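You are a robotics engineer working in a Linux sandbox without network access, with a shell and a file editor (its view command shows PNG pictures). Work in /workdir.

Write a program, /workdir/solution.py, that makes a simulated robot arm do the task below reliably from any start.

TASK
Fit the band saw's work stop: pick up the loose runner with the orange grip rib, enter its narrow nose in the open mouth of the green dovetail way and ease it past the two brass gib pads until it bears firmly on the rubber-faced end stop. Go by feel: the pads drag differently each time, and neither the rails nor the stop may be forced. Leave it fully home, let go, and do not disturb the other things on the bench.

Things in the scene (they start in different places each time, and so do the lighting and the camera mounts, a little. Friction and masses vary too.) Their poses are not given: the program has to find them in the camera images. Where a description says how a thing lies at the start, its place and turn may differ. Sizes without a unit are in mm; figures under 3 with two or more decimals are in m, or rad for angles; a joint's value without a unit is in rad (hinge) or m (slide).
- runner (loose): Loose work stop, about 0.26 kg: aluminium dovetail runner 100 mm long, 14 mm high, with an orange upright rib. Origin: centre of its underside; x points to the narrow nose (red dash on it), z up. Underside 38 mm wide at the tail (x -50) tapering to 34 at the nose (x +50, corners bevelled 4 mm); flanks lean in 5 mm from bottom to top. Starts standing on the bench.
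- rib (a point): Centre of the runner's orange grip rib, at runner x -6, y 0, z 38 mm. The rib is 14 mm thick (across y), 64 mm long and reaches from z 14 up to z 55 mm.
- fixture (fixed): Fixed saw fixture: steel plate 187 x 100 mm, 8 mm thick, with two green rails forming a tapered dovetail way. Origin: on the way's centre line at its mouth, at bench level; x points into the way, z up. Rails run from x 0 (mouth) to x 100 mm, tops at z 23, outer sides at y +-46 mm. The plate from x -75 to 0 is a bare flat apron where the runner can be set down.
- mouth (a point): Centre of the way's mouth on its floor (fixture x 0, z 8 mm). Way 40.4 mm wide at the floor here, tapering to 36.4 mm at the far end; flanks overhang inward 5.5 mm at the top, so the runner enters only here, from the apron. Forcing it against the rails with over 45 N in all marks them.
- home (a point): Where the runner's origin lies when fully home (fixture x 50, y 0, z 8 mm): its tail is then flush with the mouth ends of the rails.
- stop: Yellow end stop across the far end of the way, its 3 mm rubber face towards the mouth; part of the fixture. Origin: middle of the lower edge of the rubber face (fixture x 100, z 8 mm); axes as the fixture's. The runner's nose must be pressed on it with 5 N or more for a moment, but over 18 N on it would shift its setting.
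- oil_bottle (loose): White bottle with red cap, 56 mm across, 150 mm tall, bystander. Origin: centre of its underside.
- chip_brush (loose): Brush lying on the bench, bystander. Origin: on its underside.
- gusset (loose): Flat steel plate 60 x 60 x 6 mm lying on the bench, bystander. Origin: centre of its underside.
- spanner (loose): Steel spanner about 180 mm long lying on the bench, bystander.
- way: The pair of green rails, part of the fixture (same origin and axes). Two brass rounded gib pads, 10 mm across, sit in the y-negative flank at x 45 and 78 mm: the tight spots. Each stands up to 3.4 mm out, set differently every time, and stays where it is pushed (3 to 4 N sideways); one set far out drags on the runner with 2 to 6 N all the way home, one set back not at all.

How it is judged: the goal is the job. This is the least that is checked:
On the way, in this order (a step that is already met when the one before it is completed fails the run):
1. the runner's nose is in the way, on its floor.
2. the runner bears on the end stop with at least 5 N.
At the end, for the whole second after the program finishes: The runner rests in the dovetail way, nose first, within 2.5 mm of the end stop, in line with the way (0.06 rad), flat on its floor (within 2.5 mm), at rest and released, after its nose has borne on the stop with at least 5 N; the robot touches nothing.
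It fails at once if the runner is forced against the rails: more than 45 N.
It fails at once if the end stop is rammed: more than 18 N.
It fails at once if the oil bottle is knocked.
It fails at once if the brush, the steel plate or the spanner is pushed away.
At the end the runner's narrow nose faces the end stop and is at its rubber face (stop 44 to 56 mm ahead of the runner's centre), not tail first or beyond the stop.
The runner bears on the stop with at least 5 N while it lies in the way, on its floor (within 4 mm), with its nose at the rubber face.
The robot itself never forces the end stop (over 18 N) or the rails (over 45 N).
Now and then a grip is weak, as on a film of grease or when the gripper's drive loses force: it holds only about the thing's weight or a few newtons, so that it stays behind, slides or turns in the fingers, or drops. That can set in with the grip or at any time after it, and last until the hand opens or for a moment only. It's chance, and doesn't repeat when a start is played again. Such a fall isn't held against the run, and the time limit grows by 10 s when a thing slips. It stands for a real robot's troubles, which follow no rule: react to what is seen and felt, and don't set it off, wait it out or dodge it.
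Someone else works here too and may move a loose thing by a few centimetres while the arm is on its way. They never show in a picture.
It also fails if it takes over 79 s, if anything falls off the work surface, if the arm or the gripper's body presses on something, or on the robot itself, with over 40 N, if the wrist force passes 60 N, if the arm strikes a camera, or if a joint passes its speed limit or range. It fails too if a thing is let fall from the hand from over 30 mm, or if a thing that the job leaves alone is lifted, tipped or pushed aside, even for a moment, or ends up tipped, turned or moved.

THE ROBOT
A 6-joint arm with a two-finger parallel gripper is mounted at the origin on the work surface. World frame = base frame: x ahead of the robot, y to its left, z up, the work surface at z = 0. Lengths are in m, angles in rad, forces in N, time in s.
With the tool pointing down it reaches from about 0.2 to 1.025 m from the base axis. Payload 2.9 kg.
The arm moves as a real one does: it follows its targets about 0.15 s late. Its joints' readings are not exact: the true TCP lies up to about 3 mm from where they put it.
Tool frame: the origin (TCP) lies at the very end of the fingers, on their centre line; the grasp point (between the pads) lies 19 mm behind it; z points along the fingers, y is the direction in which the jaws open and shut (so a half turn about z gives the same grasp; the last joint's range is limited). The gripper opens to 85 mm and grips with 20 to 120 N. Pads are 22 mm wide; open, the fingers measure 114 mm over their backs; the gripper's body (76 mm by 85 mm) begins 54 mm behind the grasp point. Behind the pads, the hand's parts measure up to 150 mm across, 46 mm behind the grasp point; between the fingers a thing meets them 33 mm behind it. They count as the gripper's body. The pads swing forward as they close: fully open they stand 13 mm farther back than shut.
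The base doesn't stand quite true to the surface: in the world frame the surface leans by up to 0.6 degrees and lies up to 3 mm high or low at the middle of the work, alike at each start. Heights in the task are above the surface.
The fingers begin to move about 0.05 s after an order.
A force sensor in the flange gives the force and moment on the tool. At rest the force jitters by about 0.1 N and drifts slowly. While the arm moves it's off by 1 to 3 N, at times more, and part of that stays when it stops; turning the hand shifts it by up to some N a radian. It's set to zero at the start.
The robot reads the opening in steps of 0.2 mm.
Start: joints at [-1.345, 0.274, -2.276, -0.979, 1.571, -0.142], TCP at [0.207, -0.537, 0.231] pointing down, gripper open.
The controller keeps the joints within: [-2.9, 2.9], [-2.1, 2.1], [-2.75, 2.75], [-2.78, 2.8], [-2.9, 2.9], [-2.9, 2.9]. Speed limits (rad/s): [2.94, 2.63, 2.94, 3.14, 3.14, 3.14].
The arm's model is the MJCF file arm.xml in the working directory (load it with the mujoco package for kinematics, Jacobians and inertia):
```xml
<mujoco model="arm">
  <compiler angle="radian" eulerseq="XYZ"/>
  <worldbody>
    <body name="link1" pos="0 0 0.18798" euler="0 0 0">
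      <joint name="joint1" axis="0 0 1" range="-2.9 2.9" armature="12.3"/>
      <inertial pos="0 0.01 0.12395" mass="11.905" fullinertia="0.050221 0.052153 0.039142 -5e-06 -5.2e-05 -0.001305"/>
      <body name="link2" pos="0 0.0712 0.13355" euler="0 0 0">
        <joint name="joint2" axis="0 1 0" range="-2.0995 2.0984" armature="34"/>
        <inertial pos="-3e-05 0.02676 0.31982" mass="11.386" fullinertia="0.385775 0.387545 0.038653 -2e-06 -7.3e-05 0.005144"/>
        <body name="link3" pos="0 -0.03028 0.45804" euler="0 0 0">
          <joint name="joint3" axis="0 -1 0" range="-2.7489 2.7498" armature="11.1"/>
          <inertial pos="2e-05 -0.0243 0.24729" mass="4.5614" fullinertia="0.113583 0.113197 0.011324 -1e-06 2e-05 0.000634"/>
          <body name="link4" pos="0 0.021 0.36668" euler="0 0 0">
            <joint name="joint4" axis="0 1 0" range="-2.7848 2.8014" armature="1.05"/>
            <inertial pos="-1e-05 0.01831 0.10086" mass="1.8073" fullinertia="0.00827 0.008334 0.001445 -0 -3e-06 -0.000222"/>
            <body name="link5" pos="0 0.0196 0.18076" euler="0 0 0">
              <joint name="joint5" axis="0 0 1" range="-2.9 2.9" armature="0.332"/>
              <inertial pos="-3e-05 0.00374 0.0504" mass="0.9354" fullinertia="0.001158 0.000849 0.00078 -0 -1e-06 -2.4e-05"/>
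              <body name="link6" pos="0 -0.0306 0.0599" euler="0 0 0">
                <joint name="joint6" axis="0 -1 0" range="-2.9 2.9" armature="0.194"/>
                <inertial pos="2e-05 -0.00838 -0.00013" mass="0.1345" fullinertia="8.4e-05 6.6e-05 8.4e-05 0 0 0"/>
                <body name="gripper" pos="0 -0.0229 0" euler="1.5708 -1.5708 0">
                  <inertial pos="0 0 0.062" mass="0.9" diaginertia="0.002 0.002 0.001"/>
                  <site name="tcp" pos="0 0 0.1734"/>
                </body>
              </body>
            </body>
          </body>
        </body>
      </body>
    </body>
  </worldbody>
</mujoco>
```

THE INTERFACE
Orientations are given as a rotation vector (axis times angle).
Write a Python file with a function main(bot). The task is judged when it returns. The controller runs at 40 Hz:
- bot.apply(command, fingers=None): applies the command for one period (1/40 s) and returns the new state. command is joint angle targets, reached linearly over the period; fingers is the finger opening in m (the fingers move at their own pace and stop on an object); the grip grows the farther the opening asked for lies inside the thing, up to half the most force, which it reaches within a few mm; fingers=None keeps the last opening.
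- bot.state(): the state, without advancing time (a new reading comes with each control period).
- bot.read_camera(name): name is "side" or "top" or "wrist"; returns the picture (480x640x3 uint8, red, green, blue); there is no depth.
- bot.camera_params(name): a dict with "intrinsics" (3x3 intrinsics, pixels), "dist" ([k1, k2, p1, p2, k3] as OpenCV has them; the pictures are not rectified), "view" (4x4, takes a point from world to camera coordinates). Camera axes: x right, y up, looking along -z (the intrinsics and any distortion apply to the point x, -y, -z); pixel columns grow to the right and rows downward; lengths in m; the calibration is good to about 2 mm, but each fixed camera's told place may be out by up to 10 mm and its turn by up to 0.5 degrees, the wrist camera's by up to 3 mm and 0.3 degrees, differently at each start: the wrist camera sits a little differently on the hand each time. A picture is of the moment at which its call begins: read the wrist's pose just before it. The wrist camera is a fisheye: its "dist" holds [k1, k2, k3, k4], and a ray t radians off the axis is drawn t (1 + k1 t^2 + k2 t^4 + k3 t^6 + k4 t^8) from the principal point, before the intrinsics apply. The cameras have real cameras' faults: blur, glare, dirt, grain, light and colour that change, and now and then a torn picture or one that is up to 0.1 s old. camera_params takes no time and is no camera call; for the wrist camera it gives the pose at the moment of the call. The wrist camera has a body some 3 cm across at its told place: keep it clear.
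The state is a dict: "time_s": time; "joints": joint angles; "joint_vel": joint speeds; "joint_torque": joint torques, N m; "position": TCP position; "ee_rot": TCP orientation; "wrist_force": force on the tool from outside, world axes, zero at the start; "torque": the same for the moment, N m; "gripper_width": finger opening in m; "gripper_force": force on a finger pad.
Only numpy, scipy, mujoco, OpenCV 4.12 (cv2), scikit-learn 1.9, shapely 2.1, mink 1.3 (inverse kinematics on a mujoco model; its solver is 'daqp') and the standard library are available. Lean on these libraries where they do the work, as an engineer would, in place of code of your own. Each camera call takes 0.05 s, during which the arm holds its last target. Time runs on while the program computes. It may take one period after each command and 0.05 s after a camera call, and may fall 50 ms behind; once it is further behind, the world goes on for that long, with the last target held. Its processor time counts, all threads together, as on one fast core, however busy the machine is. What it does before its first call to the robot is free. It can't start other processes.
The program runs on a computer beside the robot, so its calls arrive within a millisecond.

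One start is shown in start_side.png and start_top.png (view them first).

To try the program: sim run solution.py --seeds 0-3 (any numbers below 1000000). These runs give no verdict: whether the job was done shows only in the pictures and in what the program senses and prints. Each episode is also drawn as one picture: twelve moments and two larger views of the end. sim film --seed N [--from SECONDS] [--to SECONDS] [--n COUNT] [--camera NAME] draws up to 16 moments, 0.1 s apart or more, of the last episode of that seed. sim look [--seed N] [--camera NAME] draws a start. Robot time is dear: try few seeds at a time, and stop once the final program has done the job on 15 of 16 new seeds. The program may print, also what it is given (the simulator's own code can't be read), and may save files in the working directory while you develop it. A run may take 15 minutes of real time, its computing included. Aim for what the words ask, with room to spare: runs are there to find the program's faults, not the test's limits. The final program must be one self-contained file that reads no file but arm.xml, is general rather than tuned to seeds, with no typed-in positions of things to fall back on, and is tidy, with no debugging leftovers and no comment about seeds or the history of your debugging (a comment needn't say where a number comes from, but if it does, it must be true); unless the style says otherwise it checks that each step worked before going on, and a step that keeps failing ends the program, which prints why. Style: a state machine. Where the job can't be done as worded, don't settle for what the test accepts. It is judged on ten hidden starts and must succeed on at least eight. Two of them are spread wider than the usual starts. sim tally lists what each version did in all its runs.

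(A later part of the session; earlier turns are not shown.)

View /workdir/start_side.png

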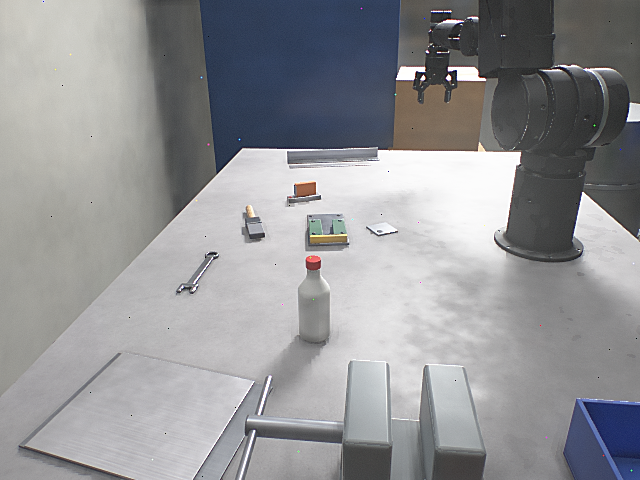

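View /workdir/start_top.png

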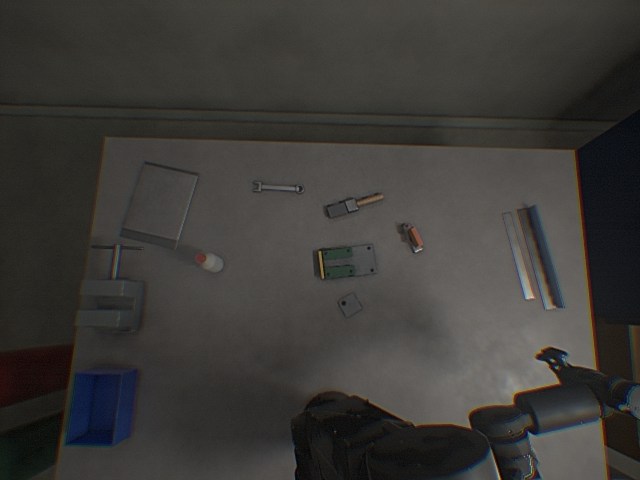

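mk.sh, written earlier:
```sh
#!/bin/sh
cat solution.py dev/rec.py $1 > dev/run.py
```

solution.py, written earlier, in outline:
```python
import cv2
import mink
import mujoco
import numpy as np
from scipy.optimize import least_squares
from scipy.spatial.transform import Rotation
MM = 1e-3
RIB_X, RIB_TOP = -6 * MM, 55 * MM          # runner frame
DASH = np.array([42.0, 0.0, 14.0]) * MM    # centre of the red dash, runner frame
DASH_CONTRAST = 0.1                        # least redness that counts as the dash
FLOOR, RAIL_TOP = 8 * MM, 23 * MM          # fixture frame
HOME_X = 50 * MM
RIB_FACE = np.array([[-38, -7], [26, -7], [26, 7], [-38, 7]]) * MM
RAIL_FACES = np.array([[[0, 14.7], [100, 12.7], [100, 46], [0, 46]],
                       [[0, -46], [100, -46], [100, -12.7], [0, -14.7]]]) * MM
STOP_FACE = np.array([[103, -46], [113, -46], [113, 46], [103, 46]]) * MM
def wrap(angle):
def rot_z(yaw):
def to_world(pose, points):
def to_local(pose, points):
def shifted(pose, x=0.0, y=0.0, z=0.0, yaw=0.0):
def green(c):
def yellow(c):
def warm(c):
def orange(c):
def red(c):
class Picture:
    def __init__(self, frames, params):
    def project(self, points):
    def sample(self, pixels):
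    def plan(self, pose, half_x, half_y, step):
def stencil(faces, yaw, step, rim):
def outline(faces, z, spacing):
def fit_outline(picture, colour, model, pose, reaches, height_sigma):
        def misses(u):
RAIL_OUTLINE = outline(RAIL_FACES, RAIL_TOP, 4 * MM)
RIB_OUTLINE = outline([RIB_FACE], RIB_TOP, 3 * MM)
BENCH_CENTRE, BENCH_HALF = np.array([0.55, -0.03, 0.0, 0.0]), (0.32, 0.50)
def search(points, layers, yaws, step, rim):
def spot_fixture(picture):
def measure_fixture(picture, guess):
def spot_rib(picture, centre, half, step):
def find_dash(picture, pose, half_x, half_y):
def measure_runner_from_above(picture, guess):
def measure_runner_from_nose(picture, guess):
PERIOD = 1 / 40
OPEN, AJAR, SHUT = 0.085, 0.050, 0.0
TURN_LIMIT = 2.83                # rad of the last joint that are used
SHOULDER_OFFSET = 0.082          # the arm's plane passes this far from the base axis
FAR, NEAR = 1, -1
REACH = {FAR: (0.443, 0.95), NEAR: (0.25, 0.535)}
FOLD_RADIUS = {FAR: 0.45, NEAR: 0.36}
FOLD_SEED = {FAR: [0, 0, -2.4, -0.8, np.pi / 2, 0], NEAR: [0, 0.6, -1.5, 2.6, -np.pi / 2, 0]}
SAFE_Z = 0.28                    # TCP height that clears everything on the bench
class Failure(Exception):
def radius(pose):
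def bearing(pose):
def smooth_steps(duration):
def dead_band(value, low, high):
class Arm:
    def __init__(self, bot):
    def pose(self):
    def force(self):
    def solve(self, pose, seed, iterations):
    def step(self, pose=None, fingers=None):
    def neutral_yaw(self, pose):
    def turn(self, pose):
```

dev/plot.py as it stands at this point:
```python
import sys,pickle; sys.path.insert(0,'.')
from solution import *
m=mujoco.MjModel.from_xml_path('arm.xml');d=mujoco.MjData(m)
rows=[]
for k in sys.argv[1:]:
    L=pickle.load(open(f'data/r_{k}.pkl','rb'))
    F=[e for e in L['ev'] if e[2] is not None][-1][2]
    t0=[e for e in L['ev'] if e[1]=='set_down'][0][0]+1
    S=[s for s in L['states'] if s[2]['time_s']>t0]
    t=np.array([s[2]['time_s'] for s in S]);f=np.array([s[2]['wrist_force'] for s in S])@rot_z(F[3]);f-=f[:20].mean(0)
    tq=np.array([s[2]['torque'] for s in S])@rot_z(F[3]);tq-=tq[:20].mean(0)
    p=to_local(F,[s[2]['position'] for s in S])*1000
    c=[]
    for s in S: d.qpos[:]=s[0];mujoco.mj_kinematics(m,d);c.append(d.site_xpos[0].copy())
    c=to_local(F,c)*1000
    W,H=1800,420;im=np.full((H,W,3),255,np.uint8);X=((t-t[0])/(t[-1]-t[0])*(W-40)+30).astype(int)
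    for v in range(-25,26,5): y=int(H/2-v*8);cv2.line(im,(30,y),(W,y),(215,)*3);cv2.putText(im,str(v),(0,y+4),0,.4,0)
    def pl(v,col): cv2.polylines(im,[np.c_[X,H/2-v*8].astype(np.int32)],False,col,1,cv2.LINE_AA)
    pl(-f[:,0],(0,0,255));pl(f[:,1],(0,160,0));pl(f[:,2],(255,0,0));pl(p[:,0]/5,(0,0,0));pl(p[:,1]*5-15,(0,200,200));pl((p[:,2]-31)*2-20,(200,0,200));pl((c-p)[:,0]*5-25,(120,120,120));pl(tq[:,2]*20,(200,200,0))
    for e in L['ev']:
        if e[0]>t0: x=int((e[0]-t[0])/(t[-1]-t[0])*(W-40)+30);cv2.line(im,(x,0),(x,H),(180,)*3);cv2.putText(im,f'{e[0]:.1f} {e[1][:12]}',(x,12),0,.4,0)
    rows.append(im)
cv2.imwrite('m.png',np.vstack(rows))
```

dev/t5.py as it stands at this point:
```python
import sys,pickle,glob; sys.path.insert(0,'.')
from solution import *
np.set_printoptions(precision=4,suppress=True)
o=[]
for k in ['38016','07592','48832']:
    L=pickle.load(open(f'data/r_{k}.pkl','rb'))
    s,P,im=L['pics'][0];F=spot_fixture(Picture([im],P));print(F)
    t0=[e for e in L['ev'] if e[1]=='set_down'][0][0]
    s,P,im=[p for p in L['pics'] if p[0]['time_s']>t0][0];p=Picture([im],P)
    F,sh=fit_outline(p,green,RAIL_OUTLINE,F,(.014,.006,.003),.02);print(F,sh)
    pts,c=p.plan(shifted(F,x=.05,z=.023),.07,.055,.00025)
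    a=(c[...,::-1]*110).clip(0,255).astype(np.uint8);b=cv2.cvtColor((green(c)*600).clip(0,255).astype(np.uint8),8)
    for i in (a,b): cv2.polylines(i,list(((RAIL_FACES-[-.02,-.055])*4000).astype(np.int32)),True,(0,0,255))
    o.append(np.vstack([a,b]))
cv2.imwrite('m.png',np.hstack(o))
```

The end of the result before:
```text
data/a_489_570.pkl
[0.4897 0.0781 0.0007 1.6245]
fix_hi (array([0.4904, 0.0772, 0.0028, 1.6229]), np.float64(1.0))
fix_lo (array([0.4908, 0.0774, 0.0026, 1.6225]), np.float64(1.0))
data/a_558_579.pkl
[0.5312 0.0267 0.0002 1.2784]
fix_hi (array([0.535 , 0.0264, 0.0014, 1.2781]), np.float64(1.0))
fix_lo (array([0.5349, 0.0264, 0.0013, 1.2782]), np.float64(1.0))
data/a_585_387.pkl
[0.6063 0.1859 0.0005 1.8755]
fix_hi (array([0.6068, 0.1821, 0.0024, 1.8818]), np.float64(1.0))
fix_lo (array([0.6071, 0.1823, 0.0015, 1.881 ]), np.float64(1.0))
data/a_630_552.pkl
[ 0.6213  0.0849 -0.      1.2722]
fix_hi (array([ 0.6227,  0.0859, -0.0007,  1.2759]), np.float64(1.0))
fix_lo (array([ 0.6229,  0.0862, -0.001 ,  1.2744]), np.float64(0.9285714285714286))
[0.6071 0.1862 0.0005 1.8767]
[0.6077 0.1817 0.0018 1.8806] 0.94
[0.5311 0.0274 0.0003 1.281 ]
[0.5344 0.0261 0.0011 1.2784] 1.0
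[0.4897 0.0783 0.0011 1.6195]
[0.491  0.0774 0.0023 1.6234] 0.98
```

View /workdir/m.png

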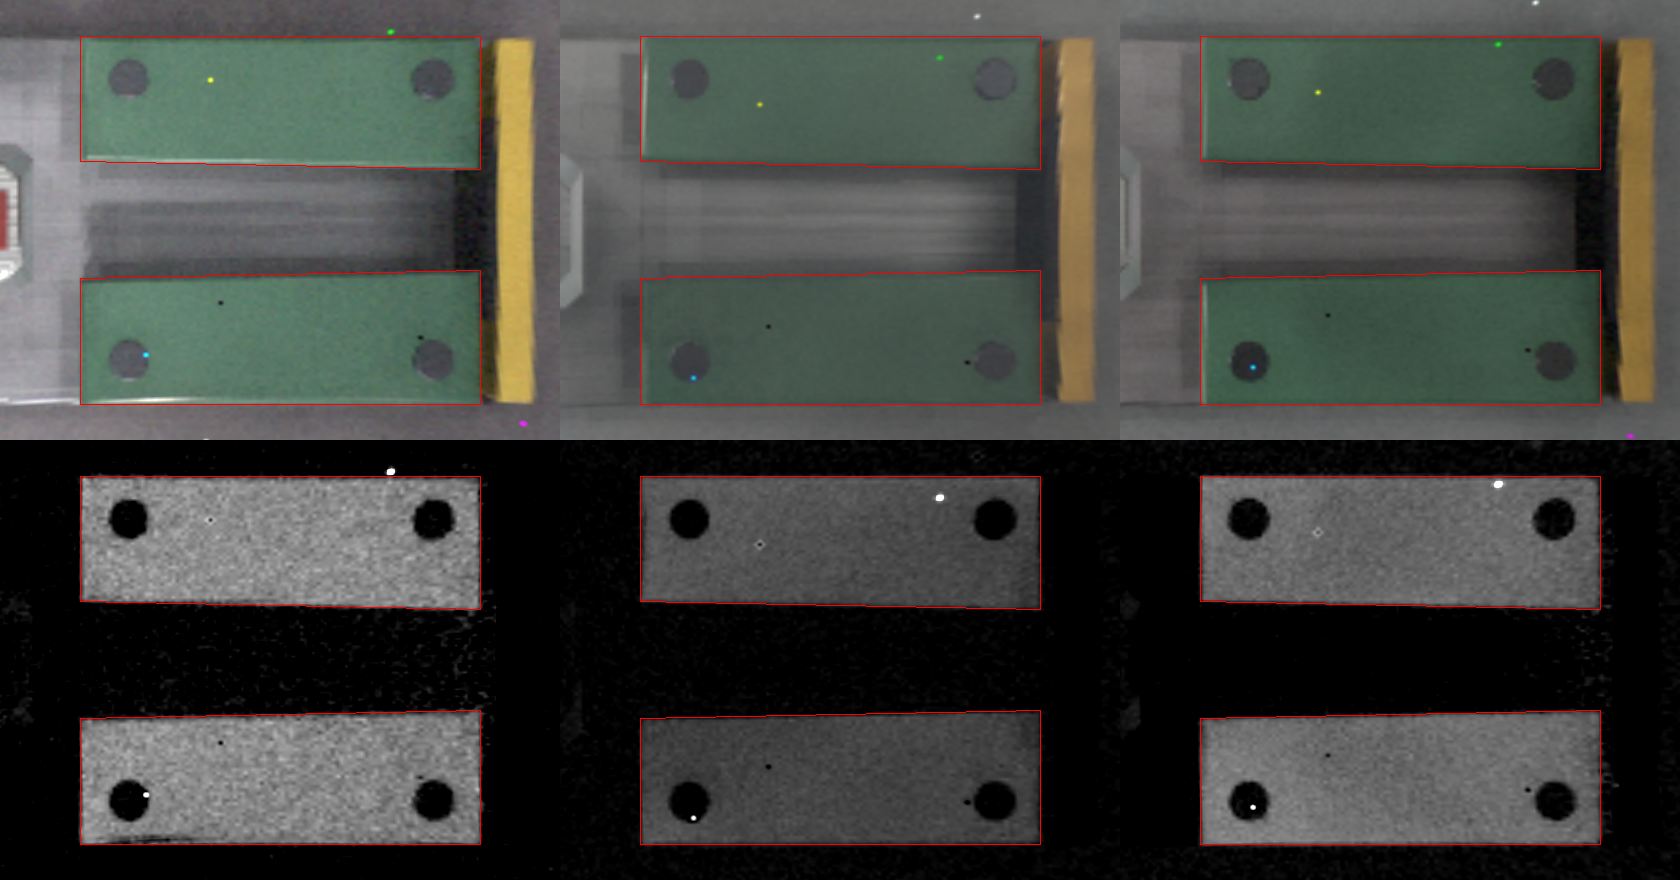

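```bash
cd /workdir; rm data/r_*; sh dev/mk.sh; sim run dev/run.py --seeds 1-3
sed -i 's/p\[:,1\]\*5-15/(p[:,1]-p[200,1])*5-15/; s/(p\[:,2\]-31)\*2-20/(p[:,2]-p[:,2].min())*5-25/; s/pl((c-p)\[:,0\]\*5-25,(120,120,120))/pl((c[:,2]-p[:,2].min())*5-25,(170,170,170))/' dev/plot.py
python dev/plot.py $(ls -tr data/r_* | sed 's/.*r_//;s/.pkl//'); ls -tr data
```

View /workdir/m.png

```text
seed 1: ran (48.73 s, 0.15 s of it while the program computed)
  peaks (forces smoothed over 0.04 s; joint_speed as a share of its limit): {'wrist_N': 44.87, 'joint_speed': 0.63}
  printed:
    log 38016
      0.0 s  survey
      2.5 s  inspect_runner
      5.2 s  approach
     11.6 s  grip
     12.8 s  lift
     14.7 s  carry
     18.9 s  set_down
    touch -0.002179263079083695 [ 0.0054  0.0018 -0.0225] [0.6077 0.1817 0.0015 1.88  ] [ 0.2004 -0.0234  0.0522]
     23.9 s  enter
     26.6 s  insert
     31.3 s    the runner binds
     31.3 s  regrip
     32.6 s  grip
     33.8 s  insert
     40.4 s  press
     44.6 s    9.3 N on the stop over 2.0 N of drag, -0.4 mm from where it was seen
     44.6 s  release
     46.1 s  verify
     47.3 s  done: gap 1.4 mm, off line -0.9 mm and 0.001 rad
seed 2: ran (53.53 s, 0.17 s of it while the program computed)
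  peaks (forces smoothed over 0.04 s; joint_speed as a share of its limit): {'wrist_N': 39.87, 'joint_speed': 0.62}; upsets: ['runner was moved 19 mm at 3.8 s']
  printed:
    log 07592
      0.0 s  survey
      2.4 s  inspect_runner
      5.1 s  approach
      8.6 s  grip
      9.8 s  lift
     11.7 s  carry
     13.0 s  set_down
    touch -0.0017947899829167148 [ 0.0054 -0.001  -0.0224] [0.5342 0.0261 0.0012 1.2771] [0.2349 0.0776 0.0086]
     18.3 s  enter
     20.8 s  insert
     39.2 s  press
     39.5 s    the runner binds
     39.5 s  regrip
     40.8 s  grip
     41.6 s  insert
     41.6 s  back_off
     43.8 s  insert
     45.9 s  press
     49.4 s    9.7 N on the stop over 0.3 N of drag, -0.3 mm from where it was seen
     49.4 s  release
     50.9 s  verify
     52.1 s  done: gap 0.6 mm, off line -0.1 mm and -0.000 rad
seed 3: ran (39.79 s, 0.17 s of it while the program computed)
  peaks (forces smoothed over 0.04 s; joint_speed as a share of its limit): {'wrist_N': 11.31, 'joint_speed': 0.62}; upsets: ['runner was moved 25 mm at 3.5 s']
  printed:
    log 48832
      0.0 s  survey
      2.4 s  inspect_runner
      5.1 s  approach
      8.6 s  grip
      9.8 s  lift
     11.7 s  carry
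     14.3 s  set_down
    touch -0.003536559198730197 [ 0.0052 -0.0005 -0.0224] [0.491  0.0774 0.0022 1.623 ] [ 0.1757 -0.0568 -0.0009]
     19.2 s    the runner has slipped in the fingers
     19.2 s  regrip
     20.5 s  grip
     21.3 s  insert
     31.4 s  press
     35.7 s    9.7 N on the stop over 0.6 N of drag, -1.3 mm from where it was seen
     35.7 s  release
     37.1 s  verify
     38.3 s  done: gap 0.8 mm, off line -0.1 mm and 0.001 rad
seed 1 drawn, picture: /workdir/pics/film_37_1.png
seed 2 drawn, picture: /workdir/pics/film_37_2.png
seed 3 drawn, picture: /workdir/pics/film_37_3.png
3 run
a_489_570.pkl
a_630_552.pkl
a_585_387.pkl
a_558_579.pkl
r_48832.pkl
r_38016.pkl
r_07592.pkl
```

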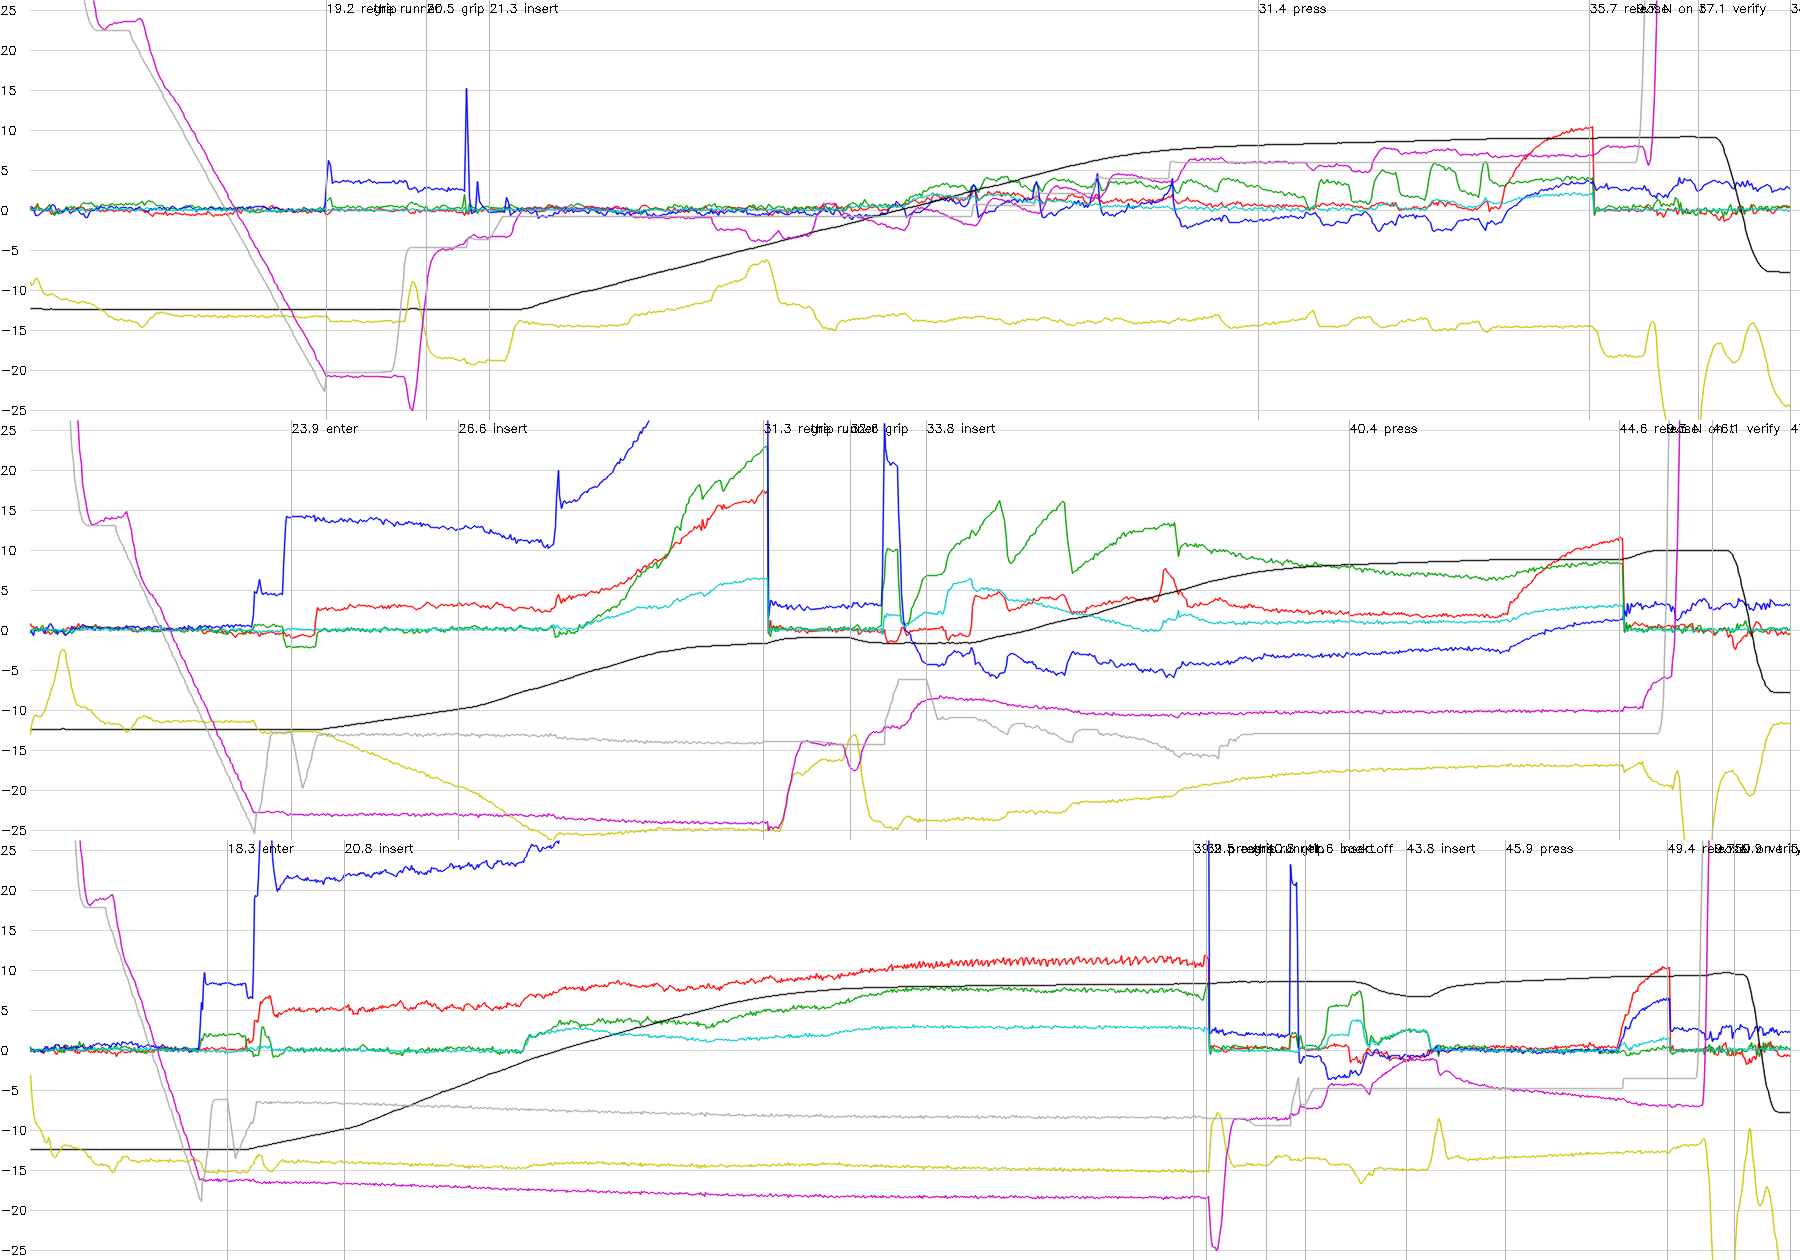

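```bash
cd /workdir; cat > dev/id.py <<'E'
import sys,pickle; sys.path.insert(0,'.')
from solution import *
m=mujoco.MjModel.from_xml_path('arm.xml');d=mujoco.MjData(m)
k,t0,t1=sys.argv[1],float(sys.argv[2]),float(sys.argv[3])
L=pickle.load(open(f'data/r_{k}.pkl','rb'))
S=[s for s in L['states'] if t0<s[2]['time_s']<t1]
t=np.array([s[2]['time_s'] for s in S]);c=np.array([s[0] for s in S]);q=np.array([s[2]['joints'] for s in S]);tau=np.array([s[2]['joint_torque'] for s in S]);v=np.array([s[2]['joint_vel'] for s in S])
g=[];J=np.zeros((3,6));Jr=J.copy()
for s in S:
    d.qpos[:]=s[2]['joints'];mujoco.mj_forward(m,d);mujoco.mj_jacSite(m,d,J,Jr,0);g.append(d.qfrc_bias-J.T@s[2]['wrist_force'])
fr=tau-np.array(g)
rows=[];W,H=1800,300
for j,sc in zip(range(4),[4,2,4,10]):
    im=np.full((H,W,3),255,np.uint8);X=((t-t[0])/(t[-1]-t[0])*(W-40)+30).astype(int)
    for u in range(-6,7,2): y=int(H/2-u*20);cv2.line(im,(30,y),(W,y),(215,)*3);cv2.putText(im,f'{u}|{u*20/sc:.0f}',(0,y+4),0,.4,0)
    for u in np.arange(np.ceil(t0),t1): x=int((u-t[0])/(t[-1]-t[0])*(W-40)+30);cv2.line(im,(x,0),(x,H),(225,)*3);cv2.putText(im,f'{u:.0f}',(x,10),0,.4,0)
    def pl(y,col): cv2.polylines(im,[np.c_[X,H/2-y].astype(np.int32)],False,col,1,cv2.LINE_AA)
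    pl((c-q)[:,j]*2e4,(0,0,255));pl(fr[:,j]*sc,(255,0,0));pl(v[:,j]*3e3,(0,160,0));pl(np.gradient(c[:,j],t)*3e3,(0,0,0))
    rows.append(im)
cv2.imwrite(sys.argv[4],np.vstack(rows))
E
python dev/id.py 38016 20 45 m.png; python dev/id.py 48832 15 36 m2.png
```

View /workdir/m.png

View /workdir/m2.png

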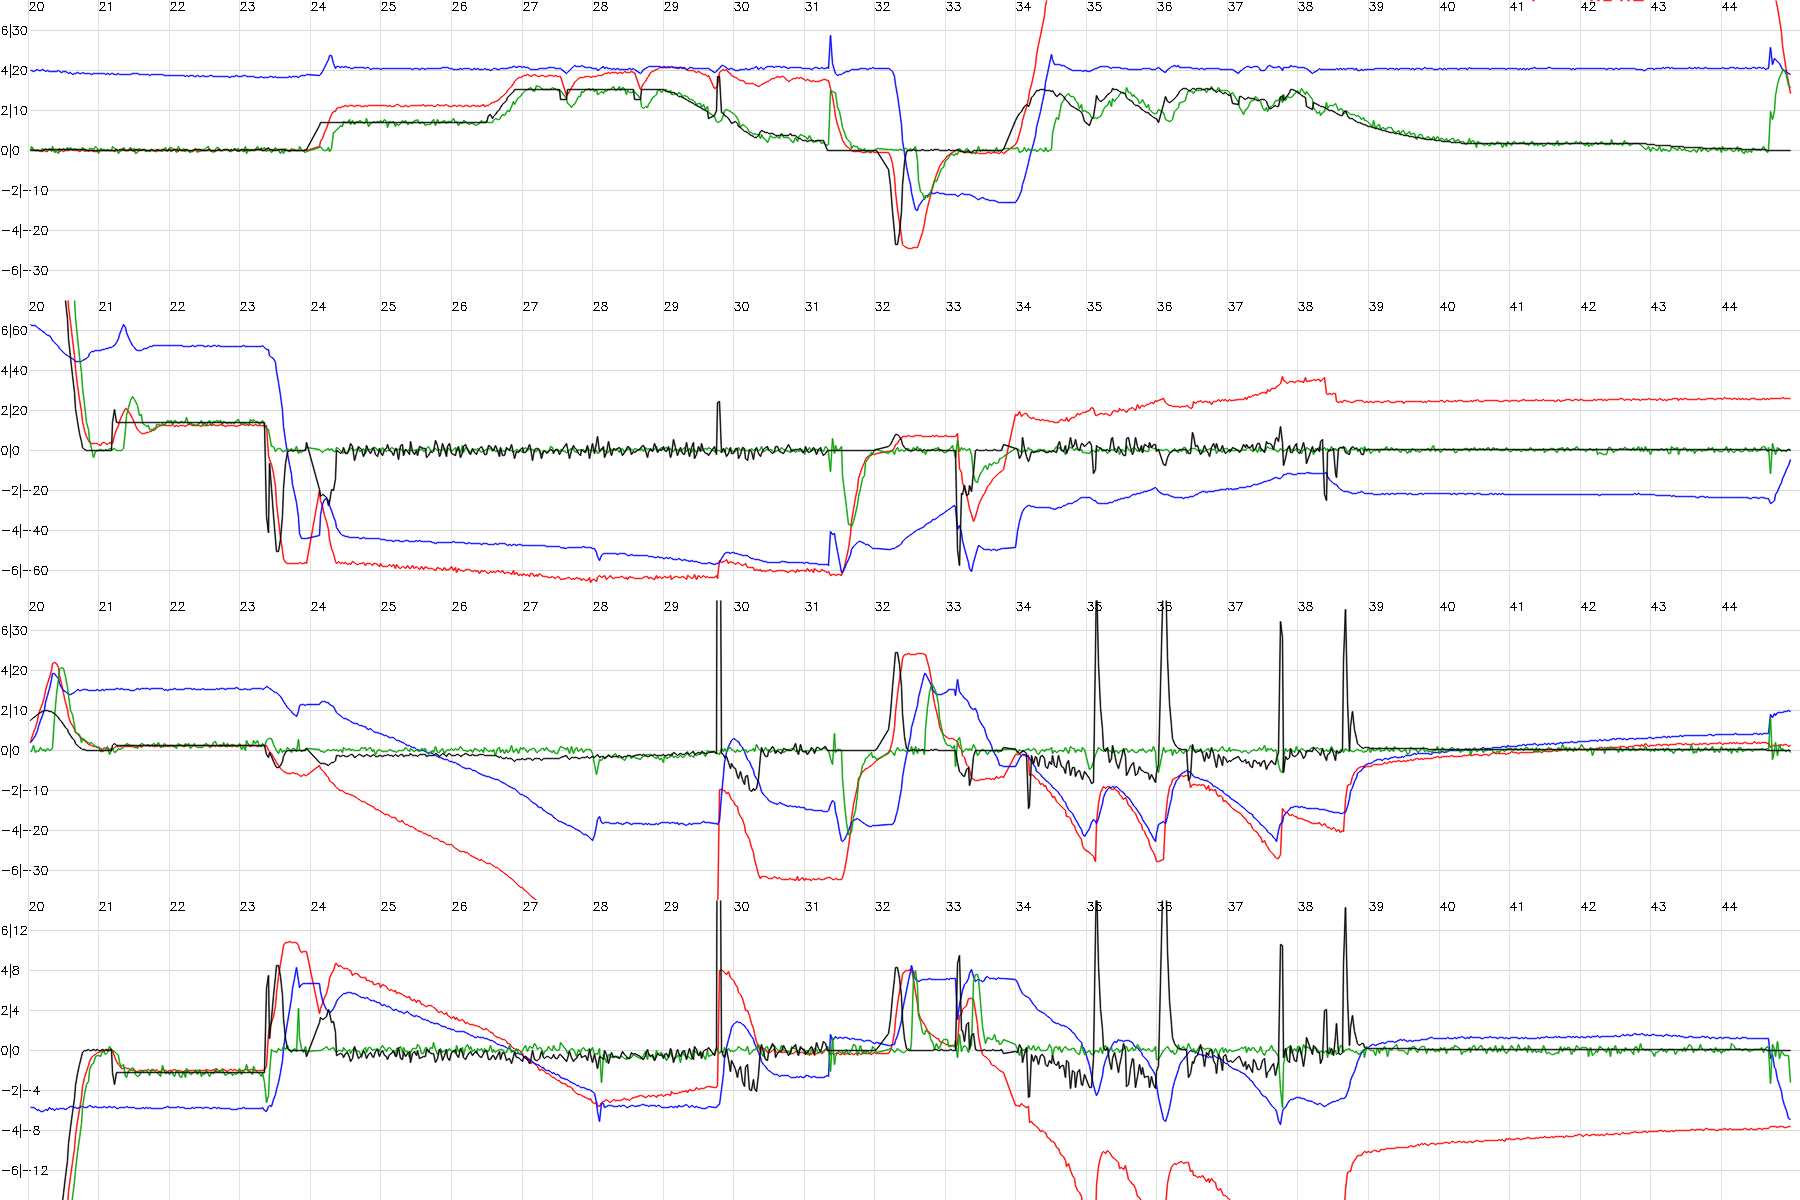

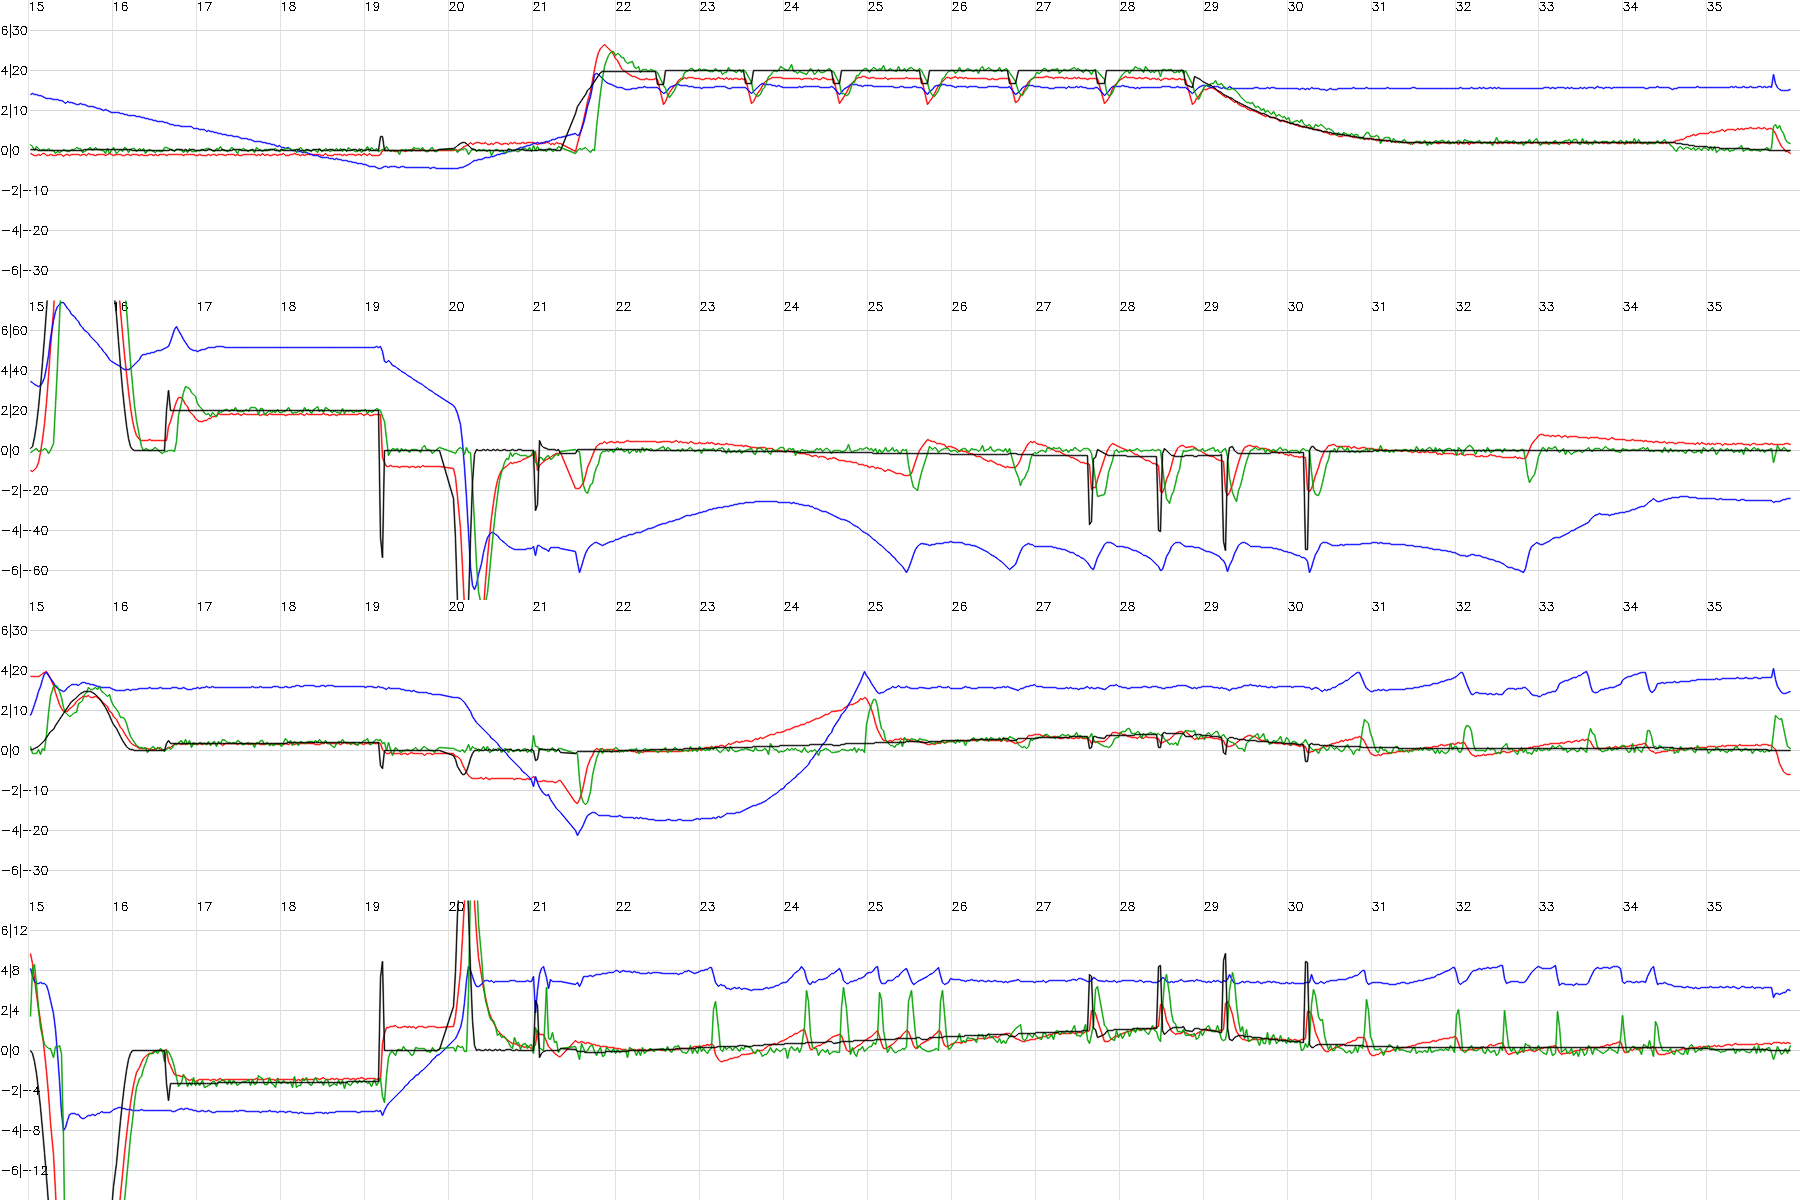

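```bash
cd /workdir; cat > dev/id2.py <<'E'
import sys,pickle,glob; sys.path.insert(0,'.')
from solution import *
from scipy.signal import lfilter
np.set_printoptions(precision=2,suppress=True,linewidth=200)
m=mujoco.MjModel.from_xml_path('arm.xml');d=mujoco.MjData(m)
D=[]
for f in glob.glob('data/r_*'):
    L=pickle.load(open(f,'rb'));S=L['states'];t0=[e for e in L['ev'] if e[1]=='set_down'][0][0]
    t=np.array([s[2]['time_s'] for s in S]);T=np.arange(t[0],t[-1],.025);i=np.searchsorted(t,T+1e-4)-1
    c=np.array([s[0] for s in S])[i];I=lambda k:np.array([np.interp(T,t,x) for x in np.array([s[2][k] for s in S]).T]).T
    q,tau,v,F=I('joints'),I('joint_torque'),I('joint_vel'),I('wrist_force');g=[]
    for x in q: d.qpos[:]=x;mujoco.mj_forward(m,d);g.append(d.qfrc_bias.copy())
    F=F-F[(T>t0+1.5)&(T<t0+2.5)].mean(0)
    D.append((T,c,q,tau-np.array(g),v,F,(T>t0+1)&(T<t[-1]-3.2)))
def build(j,dl,tc,n=6):
    A=[];b=[];Fm=[]
    for T,c,q,tau,v,F,ok in D:
        x=np.interp(T-dl,T,c[:,j]);a=np.exp(-.025/tc);x=lfilter([1-a],[1,-a],x-x[0])+x[0]
        e=(x-q[:,j])*1e3;E=np.cumsum(e)*.025;df=lambda z:(z[n:]-z[:-n])[ok[n:]]
        A.append(np.c_[df(e),df(E),df(v[:,j]*1e3),df(np.gradient(x,.025)*1e3)]);b.append(df(tau[:,j]))
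        fn=np.linalg.norm(F,axis=1);W=np.lib.stride_tricks.sliding_window_view(fn,n+1)[ok[n:]];Fm.append(np.c_[W.min(1),W.max(1)])
    return np.vstack(A),np.hstack(b),np.vstack(Fm)
for j in range(6):
    best=None
    for dl in np.arange(0,.16,.0125):
      for tc in [.005,.02,.04,.06,.08,.1,.12,.14]:
        A,b,Fm=build(j,dl,tc);k=Fm[:,1]<1.5;x=np.linalg.lstsq(A[k],b[k])[0];r=np.std(b[k]-A[k]@x)
        if best is None or r<best[0]: best=(r,dl,tc,x,b[k].std())
    print(j,best);A,b,Fm=build(j,*best[1:3]);x=best[3]
    if j in(1,2,3):
      for lo,hi in [(0,1.5),(1.5,3),(2.5,4),(3.5,5),(4.5,6),(5.5,8),(7,10),(10,50)]:
        k=(Fm[:,0]>lo)&(Fm[:,1]<hi);r=b-A[:,[0,2,3]]@x[[0,2,3]]
        print('   ',lo,hi,k.sum(),(r[k]@A[k,1]/(A[k,1]@A[k,1]+1e-9)).round(2))
E
python dev/id2.py
```

```text
0 (np.float64(0.31574039841799845), np.float64(0.0125), 0.12, array([ 4.02, 14.25, -0.3 ,  0.27]), np.float64(1.1542618192477319))
1 (np.float64(1.0157537847813463), np.float64(0.037500000000000006), 0.1, array([ 7.87, 23.03, -0.52,  0.48]), np.float64(5.875530951079511))
    0 1.5 840 23.03
    1.5 3 154 29.68
    2.5 4 190 33.21
    3.5 5 29 36.73
    4.5 6 7 6.56
    5.5 8 100 -0.03
    7 10 204 0.03
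    10 50 1290 0.01
2 (np.float64(0.21139828534659655), np.float64(0.037500000000000006), 0.1, array([ 3.67, 15.19, -0.19,  0.15]), np.float64(1.795808535616736))
    0 1.5 840 15.19
    1.5 3 154 15.59
    2.5 4 190 15.06
    3.5 5 29 15.79
    4.5 6 7 7.82
    5.5 8 100 0.66
    7 10 204 -0.44
    10 50 1290 0.05
3 (np.float64(0.17079967343447047), np.float64(0.037500000000000006), 0.1, array([ 1.59,  5.52, -0.04,  0.02]), np.float64(1.4677406147468983))
    0 1.5 840 5.52
    1.5 3 154 5.93
    2.5 4 190 6.5
    3.5 5 29 6.63
    4.5 6 7 3.55
    5.5 8 100 0.03
    7 10 204 -0.01
    10 50 1290 0.01
4 (np.float64(0.007664857999609846), np.float64(0.1), 0.02, array([ 0.02, -0.12, -0.  , 38.83]), np.float64(0.007746515560752499))
5 (np.float64(0.02166810285901132), np.float64(0.037500000000000006), 0.1, array([ 0.38,  1.58, -0.  , -0.  ]), np.float64(0.23445657475468432))
```

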